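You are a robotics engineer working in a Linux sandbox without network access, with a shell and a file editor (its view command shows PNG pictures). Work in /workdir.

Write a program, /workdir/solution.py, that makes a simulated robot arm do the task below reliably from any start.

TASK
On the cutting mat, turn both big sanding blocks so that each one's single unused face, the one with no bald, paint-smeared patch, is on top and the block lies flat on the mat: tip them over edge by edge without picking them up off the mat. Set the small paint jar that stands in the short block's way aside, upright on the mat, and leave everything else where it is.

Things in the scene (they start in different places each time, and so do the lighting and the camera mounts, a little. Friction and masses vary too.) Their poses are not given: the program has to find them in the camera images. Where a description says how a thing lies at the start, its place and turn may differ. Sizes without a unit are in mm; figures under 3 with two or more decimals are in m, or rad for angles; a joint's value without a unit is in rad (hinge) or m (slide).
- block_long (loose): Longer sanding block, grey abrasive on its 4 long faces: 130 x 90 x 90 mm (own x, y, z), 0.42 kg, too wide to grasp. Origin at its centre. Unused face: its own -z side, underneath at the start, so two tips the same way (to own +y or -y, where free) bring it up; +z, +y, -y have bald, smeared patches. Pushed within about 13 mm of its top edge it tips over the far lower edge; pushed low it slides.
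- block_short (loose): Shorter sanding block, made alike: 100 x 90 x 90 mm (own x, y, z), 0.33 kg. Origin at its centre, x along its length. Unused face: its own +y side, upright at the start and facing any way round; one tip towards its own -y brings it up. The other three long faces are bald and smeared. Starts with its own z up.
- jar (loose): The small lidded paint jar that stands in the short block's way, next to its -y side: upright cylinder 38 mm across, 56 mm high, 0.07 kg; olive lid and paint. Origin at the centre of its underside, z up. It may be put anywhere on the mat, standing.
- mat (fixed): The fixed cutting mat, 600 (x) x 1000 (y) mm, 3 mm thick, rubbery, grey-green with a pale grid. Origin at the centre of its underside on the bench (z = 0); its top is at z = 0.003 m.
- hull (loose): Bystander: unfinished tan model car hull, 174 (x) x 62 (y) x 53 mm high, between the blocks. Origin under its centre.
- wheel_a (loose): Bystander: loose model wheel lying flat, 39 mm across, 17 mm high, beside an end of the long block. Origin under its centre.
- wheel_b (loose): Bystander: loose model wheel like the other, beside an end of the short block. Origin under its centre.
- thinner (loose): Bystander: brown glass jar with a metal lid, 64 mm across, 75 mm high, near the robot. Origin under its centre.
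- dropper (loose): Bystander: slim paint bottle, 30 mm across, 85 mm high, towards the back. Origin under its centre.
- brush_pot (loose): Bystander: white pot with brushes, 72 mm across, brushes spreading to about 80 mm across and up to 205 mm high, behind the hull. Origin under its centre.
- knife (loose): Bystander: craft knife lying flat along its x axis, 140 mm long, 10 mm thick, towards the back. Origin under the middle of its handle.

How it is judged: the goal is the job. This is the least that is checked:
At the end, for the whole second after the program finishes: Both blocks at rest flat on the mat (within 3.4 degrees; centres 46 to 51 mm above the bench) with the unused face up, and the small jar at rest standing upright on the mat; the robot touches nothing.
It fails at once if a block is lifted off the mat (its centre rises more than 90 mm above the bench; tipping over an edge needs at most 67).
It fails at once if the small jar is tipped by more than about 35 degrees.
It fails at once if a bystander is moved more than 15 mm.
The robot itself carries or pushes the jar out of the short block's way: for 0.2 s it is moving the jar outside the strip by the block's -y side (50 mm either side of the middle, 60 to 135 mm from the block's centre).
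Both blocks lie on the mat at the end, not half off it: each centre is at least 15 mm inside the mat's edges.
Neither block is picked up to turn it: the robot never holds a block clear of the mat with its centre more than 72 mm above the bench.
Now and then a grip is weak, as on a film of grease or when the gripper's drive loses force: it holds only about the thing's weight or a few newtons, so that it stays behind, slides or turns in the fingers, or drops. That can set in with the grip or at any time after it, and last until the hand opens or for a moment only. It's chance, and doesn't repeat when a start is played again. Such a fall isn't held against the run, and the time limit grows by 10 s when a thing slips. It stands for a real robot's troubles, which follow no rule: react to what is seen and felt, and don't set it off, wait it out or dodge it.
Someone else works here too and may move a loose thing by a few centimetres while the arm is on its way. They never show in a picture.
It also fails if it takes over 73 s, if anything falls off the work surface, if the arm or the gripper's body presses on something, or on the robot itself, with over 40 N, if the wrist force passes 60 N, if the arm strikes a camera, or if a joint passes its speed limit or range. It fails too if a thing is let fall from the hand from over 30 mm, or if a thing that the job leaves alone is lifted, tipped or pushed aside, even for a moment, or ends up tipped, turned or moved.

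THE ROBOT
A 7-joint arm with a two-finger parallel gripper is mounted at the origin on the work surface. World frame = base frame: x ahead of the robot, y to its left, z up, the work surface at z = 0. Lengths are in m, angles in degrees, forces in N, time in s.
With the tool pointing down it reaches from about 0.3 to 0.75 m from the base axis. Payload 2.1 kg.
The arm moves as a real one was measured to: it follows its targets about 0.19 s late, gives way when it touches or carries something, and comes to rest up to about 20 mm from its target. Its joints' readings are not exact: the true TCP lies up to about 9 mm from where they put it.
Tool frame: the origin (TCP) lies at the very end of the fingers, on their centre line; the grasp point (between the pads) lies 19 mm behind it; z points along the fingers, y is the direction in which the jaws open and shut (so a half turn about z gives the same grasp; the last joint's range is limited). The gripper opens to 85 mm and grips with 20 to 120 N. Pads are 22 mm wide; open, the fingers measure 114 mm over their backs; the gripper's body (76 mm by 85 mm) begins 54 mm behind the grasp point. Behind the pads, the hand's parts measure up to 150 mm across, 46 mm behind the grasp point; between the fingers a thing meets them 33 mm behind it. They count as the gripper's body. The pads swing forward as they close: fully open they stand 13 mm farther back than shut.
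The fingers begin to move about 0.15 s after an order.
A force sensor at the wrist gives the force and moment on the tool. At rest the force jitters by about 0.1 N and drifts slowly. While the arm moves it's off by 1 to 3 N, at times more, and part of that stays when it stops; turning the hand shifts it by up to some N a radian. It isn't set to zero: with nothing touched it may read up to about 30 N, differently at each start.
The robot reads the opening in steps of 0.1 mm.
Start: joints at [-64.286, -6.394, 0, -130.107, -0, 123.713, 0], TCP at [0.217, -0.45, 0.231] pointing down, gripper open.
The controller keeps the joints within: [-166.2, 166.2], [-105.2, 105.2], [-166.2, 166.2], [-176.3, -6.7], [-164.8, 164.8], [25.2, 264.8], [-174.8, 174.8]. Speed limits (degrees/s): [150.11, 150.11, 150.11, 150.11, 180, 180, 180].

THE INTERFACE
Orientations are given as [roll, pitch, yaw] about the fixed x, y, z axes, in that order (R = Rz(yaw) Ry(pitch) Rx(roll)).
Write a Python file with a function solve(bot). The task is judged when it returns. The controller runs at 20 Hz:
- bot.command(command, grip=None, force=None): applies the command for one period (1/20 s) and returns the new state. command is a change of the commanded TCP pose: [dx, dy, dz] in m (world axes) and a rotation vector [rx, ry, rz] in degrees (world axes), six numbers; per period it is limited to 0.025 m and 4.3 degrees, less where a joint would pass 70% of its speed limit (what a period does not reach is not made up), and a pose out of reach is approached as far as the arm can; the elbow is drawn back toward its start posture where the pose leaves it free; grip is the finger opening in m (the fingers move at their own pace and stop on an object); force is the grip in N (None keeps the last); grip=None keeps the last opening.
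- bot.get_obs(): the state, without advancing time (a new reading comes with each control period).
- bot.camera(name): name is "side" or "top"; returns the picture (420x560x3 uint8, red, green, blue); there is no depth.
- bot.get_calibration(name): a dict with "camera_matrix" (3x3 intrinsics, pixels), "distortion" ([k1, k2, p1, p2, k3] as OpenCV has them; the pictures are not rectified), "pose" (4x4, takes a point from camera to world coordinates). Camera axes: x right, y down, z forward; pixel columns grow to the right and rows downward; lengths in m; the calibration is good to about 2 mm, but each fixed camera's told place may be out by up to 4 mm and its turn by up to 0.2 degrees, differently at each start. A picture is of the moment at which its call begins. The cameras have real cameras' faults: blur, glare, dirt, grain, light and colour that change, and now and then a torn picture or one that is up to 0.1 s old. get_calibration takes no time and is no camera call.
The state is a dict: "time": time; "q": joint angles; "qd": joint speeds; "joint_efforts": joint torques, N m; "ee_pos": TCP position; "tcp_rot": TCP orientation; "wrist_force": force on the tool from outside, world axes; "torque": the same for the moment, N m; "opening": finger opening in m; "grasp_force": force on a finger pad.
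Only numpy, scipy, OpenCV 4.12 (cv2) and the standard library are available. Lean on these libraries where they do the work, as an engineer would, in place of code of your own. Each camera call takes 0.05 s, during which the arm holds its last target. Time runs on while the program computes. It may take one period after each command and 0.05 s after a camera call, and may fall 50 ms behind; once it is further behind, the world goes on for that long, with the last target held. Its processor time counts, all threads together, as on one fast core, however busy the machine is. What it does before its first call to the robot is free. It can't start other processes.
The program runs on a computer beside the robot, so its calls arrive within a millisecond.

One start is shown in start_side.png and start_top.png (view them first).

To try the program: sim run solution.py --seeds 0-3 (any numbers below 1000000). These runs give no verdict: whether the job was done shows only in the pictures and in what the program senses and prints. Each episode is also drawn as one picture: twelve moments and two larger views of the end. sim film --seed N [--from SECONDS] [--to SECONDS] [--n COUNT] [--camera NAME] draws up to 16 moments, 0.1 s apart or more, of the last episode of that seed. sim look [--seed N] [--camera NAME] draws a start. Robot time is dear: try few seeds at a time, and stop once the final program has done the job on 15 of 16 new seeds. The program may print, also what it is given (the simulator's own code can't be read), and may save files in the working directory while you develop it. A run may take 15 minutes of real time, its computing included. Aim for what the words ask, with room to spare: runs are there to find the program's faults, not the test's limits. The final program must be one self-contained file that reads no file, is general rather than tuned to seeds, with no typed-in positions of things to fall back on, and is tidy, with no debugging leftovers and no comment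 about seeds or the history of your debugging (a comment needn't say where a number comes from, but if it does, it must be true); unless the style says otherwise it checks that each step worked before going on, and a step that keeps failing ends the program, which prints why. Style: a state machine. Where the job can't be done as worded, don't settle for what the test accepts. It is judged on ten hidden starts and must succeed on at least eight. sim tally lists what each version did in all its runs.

View /workdir/start_side.png

View /workdir/start_top.png

```bash
cd /workdir; ls -la; sim --help; sim run --help; sim look --help; sim film --help; nproc; python3 -c "import cv2,scipy,numpy;print(cv2.__version__,scipy.__version__,numpy.__version__)"; pip list 2>/dev/null
```

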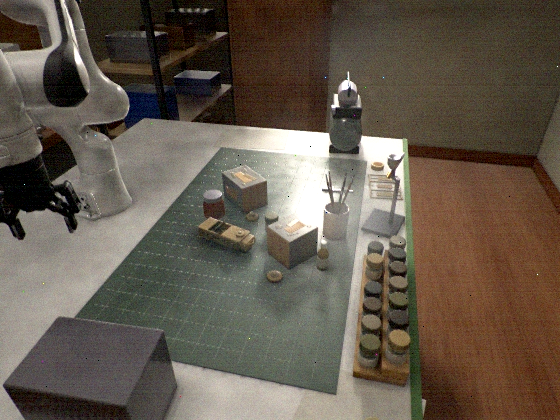

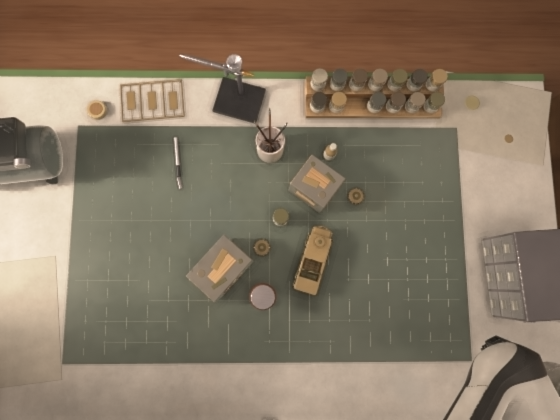

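```text
total 704
drwxr-xr-x  3 agent agent   4096 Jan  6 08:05 .
drwxr-xr-x 23 root  root    4096 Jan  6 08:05 ..
drwxr-xr-x  2 agent agent   4096 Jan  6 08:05 pics
-rw-r--r--  1 agent agent 475428 Jan  1  1970 start_side.png
-rw-r--r--  1 agent agent 227067 Jan  1  1970 start_top.png
usage: sim [-h] {run,look,film,tally} ...

positional arguments:
  {run,look,film,tally}

options:
  -h, --help            show this help message and exit
usage: sim run [-h] [--seeds SEEDS] [--film] program

positional arguments:
  program

options:
  -h, --help     show this help message and exit
  --seeds SEEDS
  --film
usage: sim look [-h] [--seed SEED] [--camera CAMERA]

options:
  -h, --help       show this help message and exit
  --seed SEED
  --camera CAMERA
usage: sim film [-h] [--seed SEED] [--from START] [--to STOP] [--n N]
                [--camera CAMERA]

options:
  -h, --help       show this help message and exit
  --seed SEED
  --from START
  --to STOP
  --n N
  --camera CAMERA
4
4.12.0 1.16.1 2.3.5
```

```bash
cd /workdir; time sim look --seed 1; sim look --seed 2 --camera top; ls -la pics; sim tally
```

```text
picture: /workdir/pics/look_1.png
picture: /workdir/pics/look_2.png
total 656
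drwxr-xr-x 2 agent agent   4096 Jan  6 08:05 .
drwxr-xr-x 3 agent agent   4096 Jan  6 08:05 ..
-rw-r--r-- 1 agent agent 337800 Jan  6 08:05 look_1.png
-rw-r--r-- 1 agent agent 322168 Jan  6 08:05 look_2.png
no runs yet

real	0m4.752s
user	0m0.029s
sys	0m0.005s
```

View /workdir/pics/look_1.png

View /workdir/pics/look_2.png

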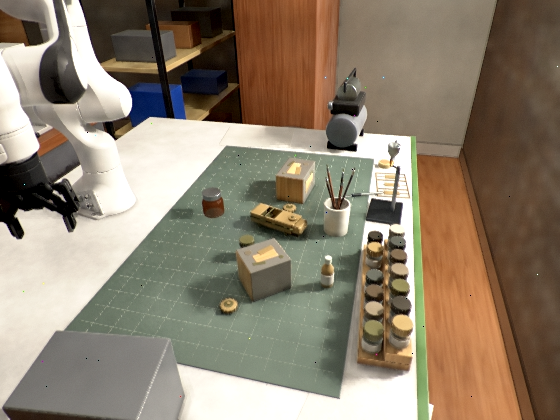

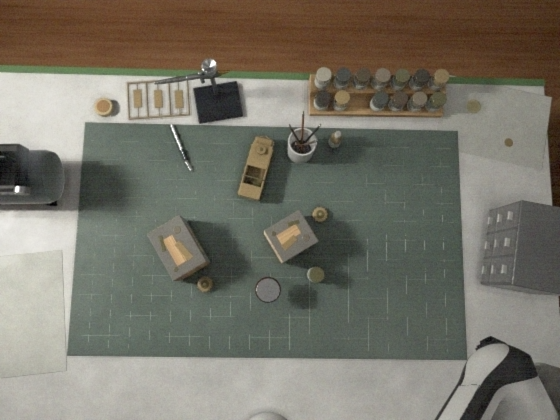

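```bash
cd /workdir; mkdir -p data; cat > cap.py <<'E'
import numpy as np, pickle, time, os, glob
def solve(bot):
    d={'obs':bot.get_obs()}
    for c in ('top','side'):
        d[c+'_cal']=bot.get_calibration(c)
        d[c]=[bot.camera(c) for _ in range(3)]
    k=int(abs(d['top_cal']['pose'][0][3])*1e7)
    pickle.dump(d,open('data/c_%d_%d.pkl'%(time.time()*1000,k),'wb'))
    print(k,d['obs'],d['top_cal'],d['side_cal'])
E
time sim run cap.py --seeds 0-1; ls data pics
```

```text
seed 0: ran (1.6 s)
  peaks (forces smoothed over 0.04 s; joint_speed as a share of its limit): {'wrist_N': 0.04, 'joint_speed': 0.0}
  printed:
    4056533 {'time': 0.0, 'q': array([-6.42868583e+01, -5.99993527e+00,  1.91415221e-03, -1.30066435e+02,
           -5.04469974e-04,  1.23715624e+02,  1.87643606e-03]), 'qd': array([-0.12127127, -0.03195807, -0.08440463,  0.00650895,  0.06243433,
            0.17633208,  0.043207  ]), 'joint_efforts': array([-4.63775178e-03, -2.78705123e+01, -1.10449575e-01,  2.33983893e+01,
            6.64104187e-01,  2.55564329e+00, -6.08984949e-02]), 'ee_pos': array([ 0.21677787, -0.4501332 ,  0.2282014 ]), 'tcp_rot': array([179.99937052,   0.35087608, -64.2865523 ]), 'wrist_force': array([  3.37147448,   6.41883091, -10.74764105]), 'torque': array([ 0.19124475, -0.01192678,  0.04970385]), 'grasp_force': 0.0, 'opening': 0.08537600000000001} {'camera_matrix': array([[467.71375,   0.     , 279.5    ],
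           [  0.     , 467.71375, 209.5    ],
           [  0.     ,   0.     ,   1.     ]]), 'distortion': array([0., 0., 0., 0., 0.]), 'pose': array([[-0.00590105, -0.98966436,  0.14328166,  0.40565338],
           [-0.99998055,  0.00555086, -0.00284371, -0.01783864],
           [ 0.00201898, -0.14329565, -0.98967787,  1.18875116],
           [ 0.        ,  0.        ,  0.        ,  1.        ]])} {'camera_matrix': array([[403.4275    ,   0.        , 281.775     ],
           [  0.        , 403.29916667, 209.22583333],
           [  0.        ,   0.        ,   1.        ]]), 'distortion': array([ 7.630e-03, -4.988e-02, -9.000e-05, -4.700e-04,  3.309e-02]), 'pose': array([[ 0.9645374 ,  0.1499222 , -0.21723476,  0.81899292],
           [ 0.26375769, -0.51636726,  0.81473722, -0.94540022],
           [ 0.00997428, -0.84314186, -0.53759866,  0.67206756],
           [ 0.        ,  0.        ,  0.        ,  1.        ]])}
seed 1: ran (1.6 s)
  peaks (forces smoothed over 0.04 s; joint_speed as a share of its limit): {'wrist_N': 0.04, 'joint_speed': 0.0}
  printed:
    3906209 {'time': 0.0, 'q': array([-6.42856513e+01, -5.99882910e+00,  2.30856475e-04, -1.30067637e+02,
           -1.63501840e-04,  1.23718816e+02, -5.09325843e-04]), 'qd': array([-0.10459918,  0.01038308,  0.13311521,  0.10514024,  0.07674577,
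            0.0897909 ,  0.07587067]), 'joint_efforts': array([-3.86545138e-03, -2.78647657e+01, -1.07686952e-01,  2.34052300e+01,
            6.69223228e-01,  2.55785041e+00, -6.09884720e-02]), 'ee_pos': array([ 0.2167775 , -0.45013855,  0.22818712]), 'tcp_rot': array([179.99984354,   0.34999109, -64.28482173]), 'wrist_force': array([ 0.93897791, -6.16285296, -2.7726008 ]), 'torque': array([ 0.0181743 , -0.01121796,  0.00335153]), 'grasp_force': 0.0, 'opening': 0.08537600000000001} {'camera_matrix': array([[467.71375,   0.     , 279.5    ],
           [  0.     , 467.71375, 209.5    ],
           [  0.     ,   0.     ,   1.     ]]), 'distortion': array([0., 0., 0., 0., 0.]), 'pose': array([[-2.00353995e-02, -9.88190020e-01,  1.51917960e-01,
             3.90620912e-01],
           [-9.99796145e-01,  2.01826560e-02, -5.72782434e-04,
            -8.02105731e-03],
           [-2.50009004e-03, -1.51898466e-01, -9.88392941e-01,
             1.21139854e+00],
           [ 0.00000000e+00,  0.00000000e+00,  0.00000000e+00,
             1.00000000e+00]])} {'camera_matrix': array([[403.4275    ,   0.        , 281.775     ],
           [  0.        , 403.29916667, 209.22583333],
           [  0.        ,   0.        ,   1.        ]]), 'distortion': array([ 7.630e-03, -4.988e-02, -9.000e-05, -4.700e-04,  3.309e-02]), 'pose': array([[ 0.96912813,  0.1160626 , -0.21753194,  0.81850382],
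           [ 0.2454916 , -0.53618273,  0.80761498, -0.93086341],
           [-0.02290298, -0.83608466, -0.54812216,  0.68624555],
           [ 0.        ,  0.        ,  0.        ,  1.        ]])}
2 run
data:
c_1799222770437_3906209.pkl
c_1799222771921_4056533.pkl

pics:
look_1.png
look_2.png

real	0m7.371s
user	0m0.029s
sys	0m0.005s
```

```bash
cd /workdir; mv data/*4056533.pkl data/s0.pkl; mv data/*3906209.pkl data/s1.pkl; sed -i '$d' cap.py
for s in $(seq 2 19); do sim run cap.py --seeds $s >/dev/null; mv data/c_*.pkl data/s$s.pkl; done; ls data
cat > mont.py <<'E'
import pickle,cv2,numpy as np
for g in range(3):
  ims=[]
  for s in range(g*6,g*6+6):
    d=pickle.load(open(f'data/s{s}.pkl','rb'))
    im=cv2.resize(d['top'][0][100:380,60:480,::-1],None,fx=1.8,fy=1.8,interpolation=cv2.INTER_CUBIC)
    cv2.putText(im,str(s),(5,25),0,1,(0,0,255),2)
    ims.append(im)
  cv2.imwrite(f'pics/m{g}.png',np.vstack([np.hstack(ims[i:i+2]) for i in (0,2,4)]))
E
python3 mont.py
```

View /workdir/pics/m0.png

View /workdir/pics/m1.png

View /workdir/pics/m2.png

```text
s0.pkl
s1.pkl
s10.pkl
s11.pkl
s12.pkl
s13.pkl
s14.pkl
s15.pkl
s16.pkl
s17.pkl
s18.pkl
s19.pkl
s2.pkl
s3.pkl
s4.pkl
s5.pkl
s6.pkl
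s7.pkl
s8.pkl
s9.pkl
```

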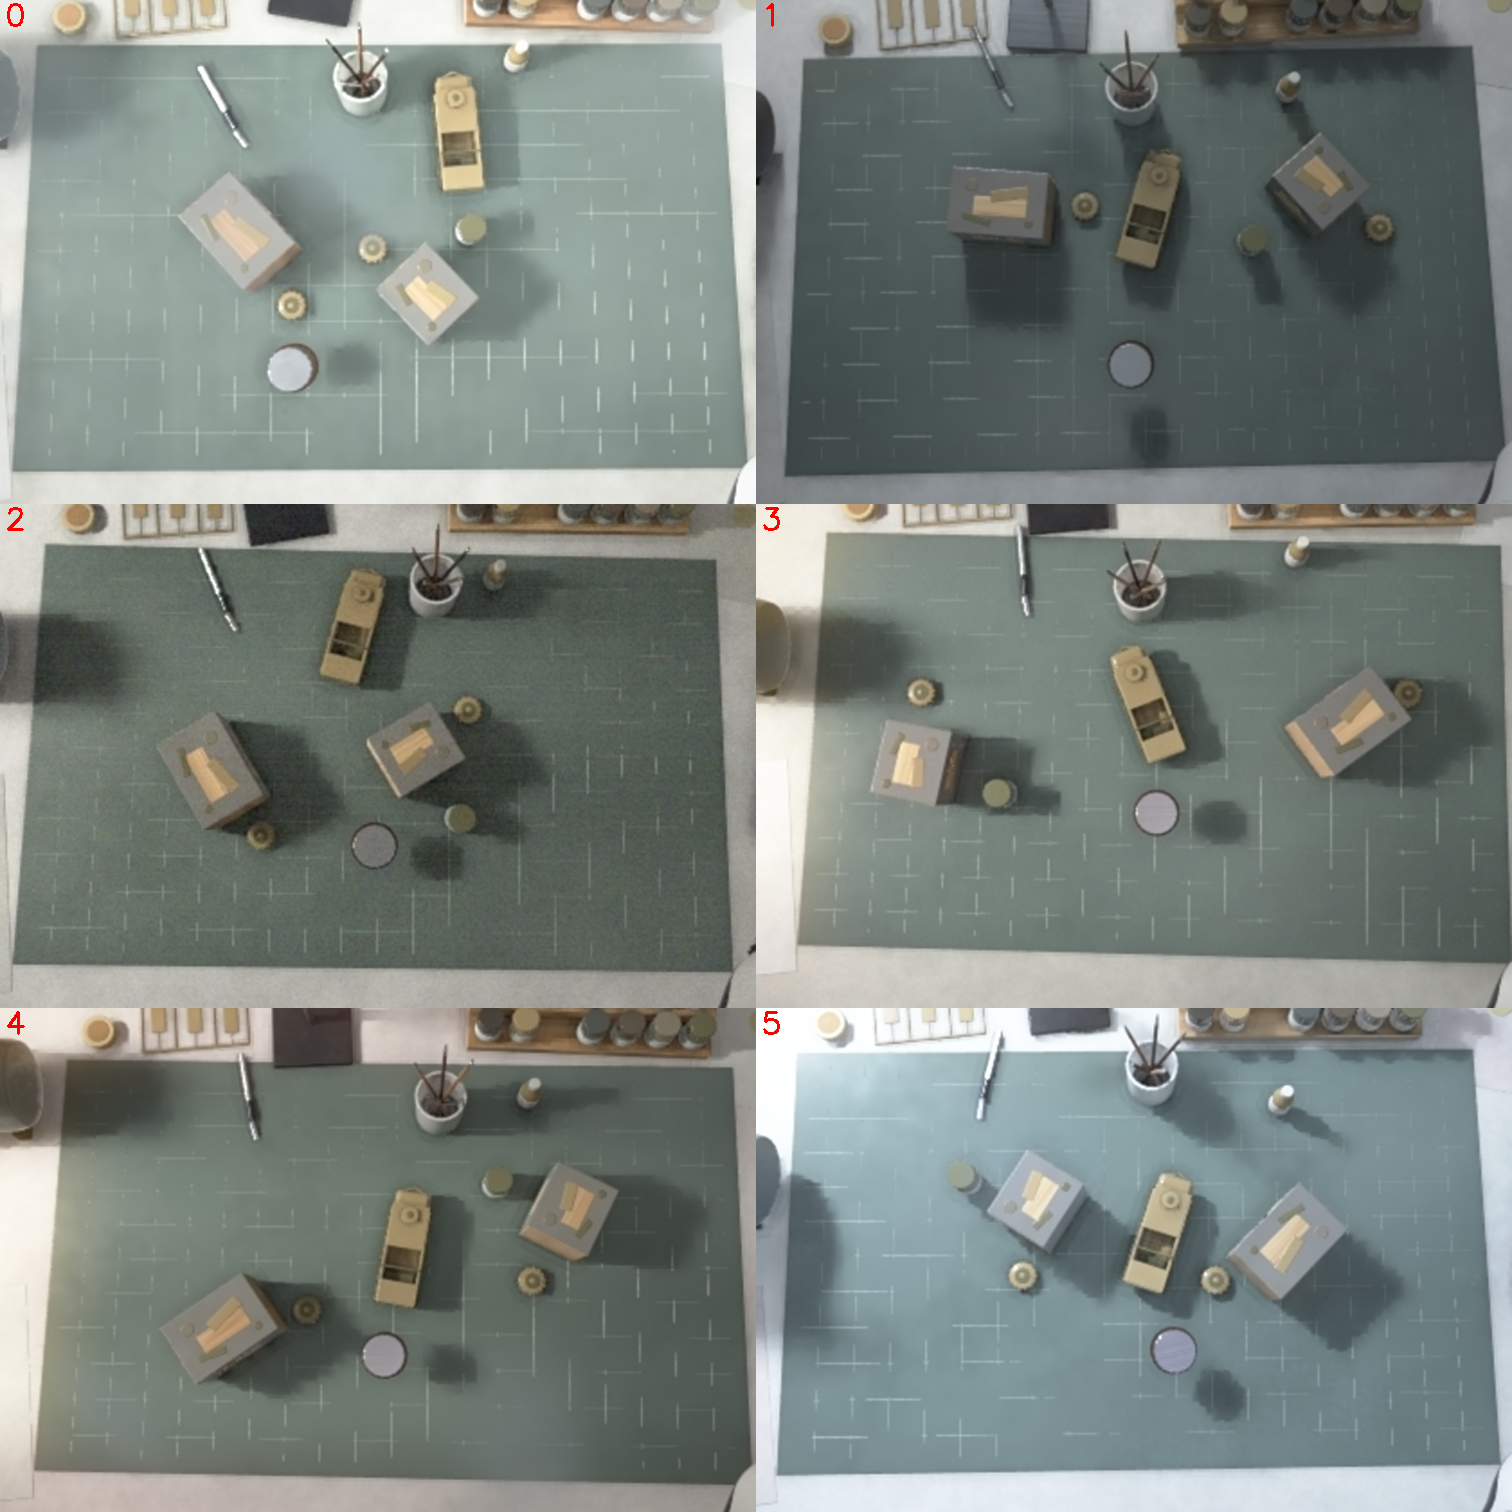

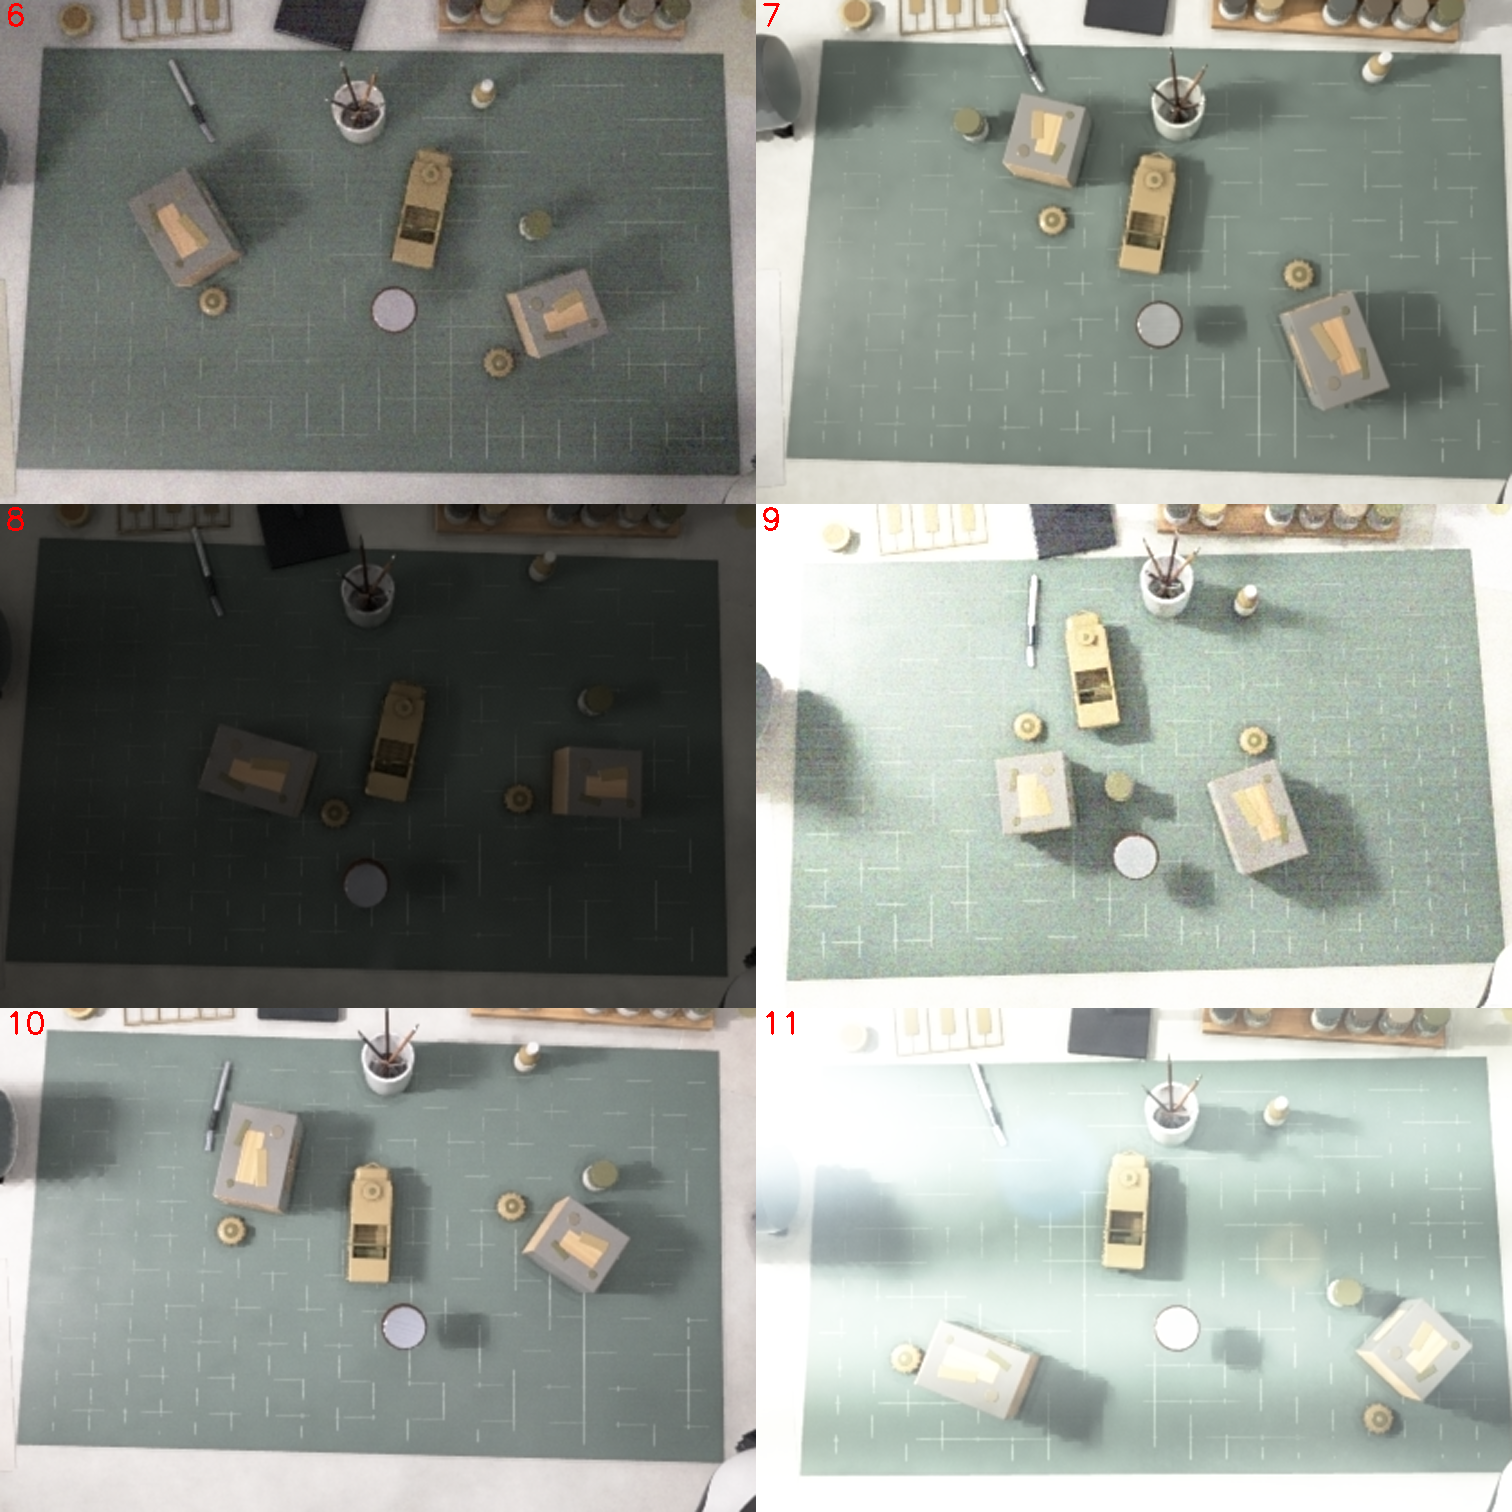

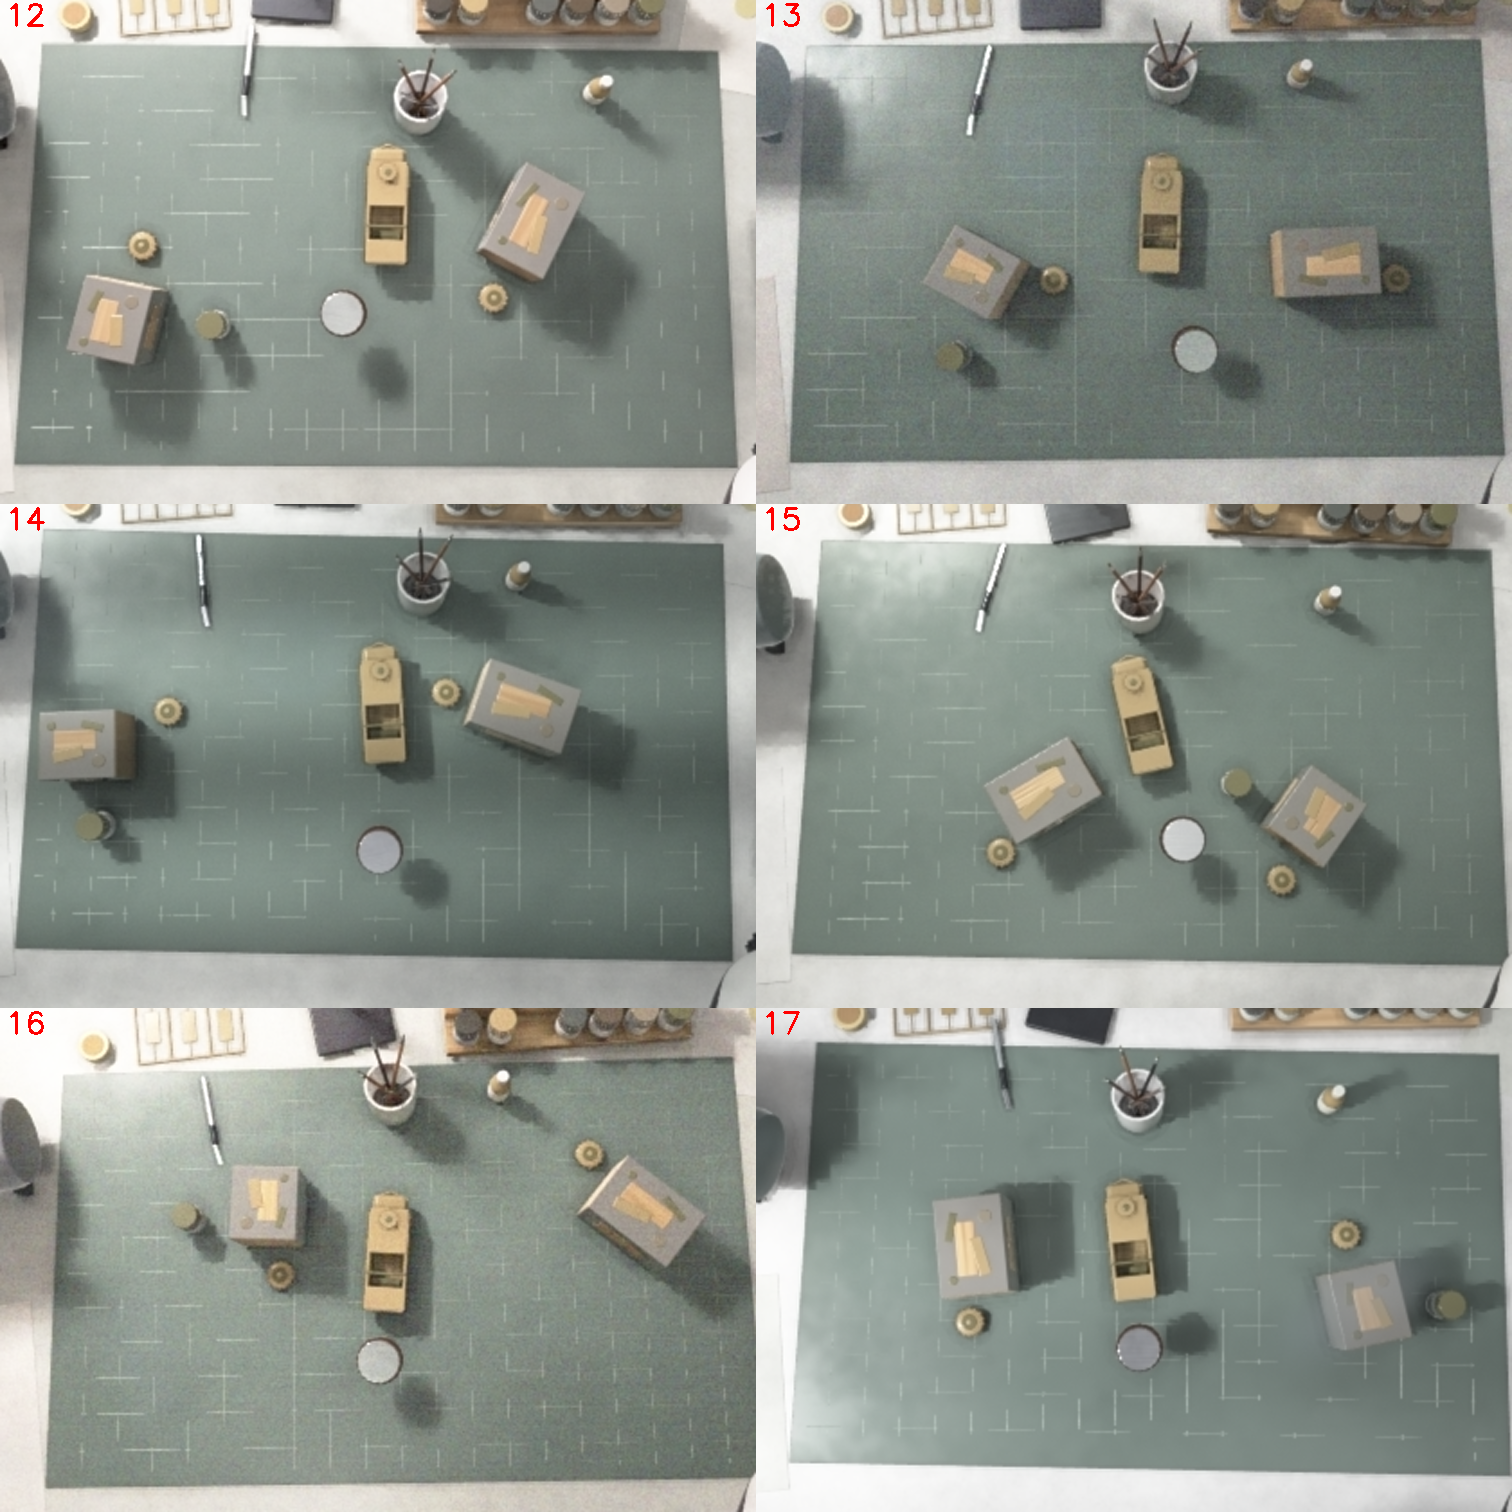

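```bash
cd /workdir; cat > mont2.py <<'E'
import pickle,cv2,numpy as np
ims=[]
for s in (0,3,8,9,11,14):
    d=pickle.load(open(f'data/s{s}.pkl','rb'))
    im=cv2.resize(d['side'][0][130:400,60:420,::-1],None,fx=2,fy=2,interpolation=cv2.INTER_CUBIC)
    cv2.putText(im,str(s),(5,25),0,1,(0,0,255),2)
    ims.append(im)
cv2.imwrite(f'pics/m0.png',np.vstack([np.hstack(ims[i:i+2]) for i in (0,2,4)]))
def rect(im,cal,z,res=0.001):
    xs=np.arange(0.85,0.15,-res); ys=np.arange(0.55,-0.55,-res)
    X,Y=np.meshgrid(xs,ys,indexing='ij')
    P=np.stack([X,Y,np.full_like(X,z)],-1).reshape(-1,3)
    T=cal['pose'];c=(P-T[:3,3])@T[:3,:3]
    uv=(c[:,:2]/c[:,2:])*np.diag(cal['camera_matrix'])[:2]+cal['camera_matrix'][:2,2]
    return cv2.remap(im,uv.reshape(*X.shape,2).astype('f'),None,cv2.INTER_CUBIC)
ims=[]
for s in (0,12):
    d=pickle.load(open(f'data/s{s}.pkl','rb'))
    ims.append(rect(np.mean(d['top'],0).astype('uint8'),d['top_cal'],0.003)[...,::-1])
cv2.imwrite('pics/m1.png',np.vstack(ims))
for s in range(20):
    d=pickle.load(open(f'data/s{s}.pkl','rb'))
    print(s,[im.mean().round(1) for im in d['top']],[im.mean().round(1) for im in d['side']],d['top_cal']['pose'][:3,3].round(3),np.abs(d['top'][0].astype(float)-d['top'][1]).mean().round(1),np.abs(d['top'][2].astype(float)-d['top'][1]).mean().round(1))
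E
python3 mont2.py
```

View /workdir/pics/m0.png

View /workdir/pics/m1.png

```text
0 [np.float64(167.4), np.float64(167.4), np.float64(168.2)] [np.float64(91.4), np.float64(91.4), np.float64(91.4)] [ 0.406 -0.018  1.189] 0.3 0.8
1 [np.float64(93.5), np.float64(92.6), np.float64(92.9)] [np.float64(127.3), np.float64(129.8), np.float64(124.2)] [ 0.391 -0.008  1.211] 1.0 0.5
2 [np.float64(112.7), np.float64(113.2), np.float64(116.6)] [np.float64(89.8), np.float64(91.4), np.float64(89.7)] [0.4   0.01  1.214] 4.0 5.4
3 [np.float64(135.3), np.float64(133.8), np.float64(134.3)] [np.float64(87.2), np.float64(87.2), np.float64(87.2)] [ 0.414 -0.007  1.216] 1.7 1.1
4 [np.float64(121.3), np.float64(120.8), np.float64(123.7)] [np.float64(66.6), np.float64(69.5), np.float64(68.2)] [ 0.391 -0.021  1.216] 4.8 6.7
5 [np.float64(160.0), np.float64(159.2), np.float64(156.1)] [np.float64(151.7), np.float64(150.4), np.float64(149.8)] [0.4   0.004 1.203] 0.8 3.1
6 [np.float64(114.4), np.float64(115.4), np.float64(116.0)] [np.float64(109.7), np.float64(108.6), np.float64(108.4)] [ 0.428 -0.022  1.204] 5.6 6.6
7 [np.float64(150.5), np.float64(153.0), np.float64(153.7)] [np.float64(119.5), np.float64(119.9), np.float64(119.2)] [ 0.388 -0.016  1.195] 2.5 1.2
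8 [np.float64(37.8), np.float64(37.3), np.float64(38.8)] [np.float64(111.5), np.float64(111.1), np.float64(112.4)] [0.422 0.002 1.206] 3.1 4.0
9 [np.float64(197.4), np.float64(198.3), np.float64(199.3)] [np.float64(95.9), np.float64(96.4), np.float64(96.8)] [ 0.399 -0.009  1.215] 4.8 4.7
10 [np.float64(160.8), np.float64(160.9), np.float64(160.8)] [np.float64(81.9), np.float64(77.7), np.float64(79.9)] [ 0.426 -0.016  1.221] 1.0 1.0
11 [np.float64(216.2), np.float64(215.7), np.float64(215.0)] [np.float64(120.3), np.float64(122.4), np.float64(118.4)] [ 0.398 -0.015  1.221] 18.3 23.3
12 [np.float64(159.9), np.float64(163.7), np.float64(161.7)] [np.float64(98.4), np.float64(92.7), np.float64(96.7)] [ 4.100e-01 -1.000e-03  1.204e+00] 3.9 2.2
13 [np.float64(134.9), np.float64(135.0), np.float64(134.3)] [np.float64(79.6), np.float64(81.2), np.float64(79.6)] [ 0.424 -0.011  1.216] 3.5 3.5
14 [np.float64(137.1), np.float64(141.7), np.float64(137.3)] [np.float64(134.7), np.float64(132.9), np.float64(133.6)] [ 0.421 -0.01   1.208] 16.2 21.3
15 [np.float64(149.2), np.float64(149.1), np.float64(149.2)] [np.float64(95.9), np.float64(94.5), np.float64(92.9)] [ 0.396 -0.003  1.215] 0.8 0.8
16 [np.float64(155.0), np.float64(153.1), np.float64(155.0)] [np.float64(112.4), np.float64(109.3), np.float64(111.7)] [ 0.402 -0.03   1.212] 3.9 3.9
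17 [np.float64(147.5), np.float64(148.3), np.float64(145.6)] [np.float64(89.1), np.float64(84.9), np.float64(84.8)] [0.429 0.004 1.201] 4.5 6.0
18 [np.float64(194.2), np.float64(194.3), np.float64(193.8)] [np.float64(140.5), np.float64(139.8), np.float64(139.7)] [ 0.41  -0.025  1.216] 0.7 0.8
19 [np.float64(114.7), np.float64(113.7), np.float64(114.7)] [np.float64(88.9), np.float64(89.7), np.float64(89.0)] [ 0.422 -0.016  1.211] 1.0 1.0
```

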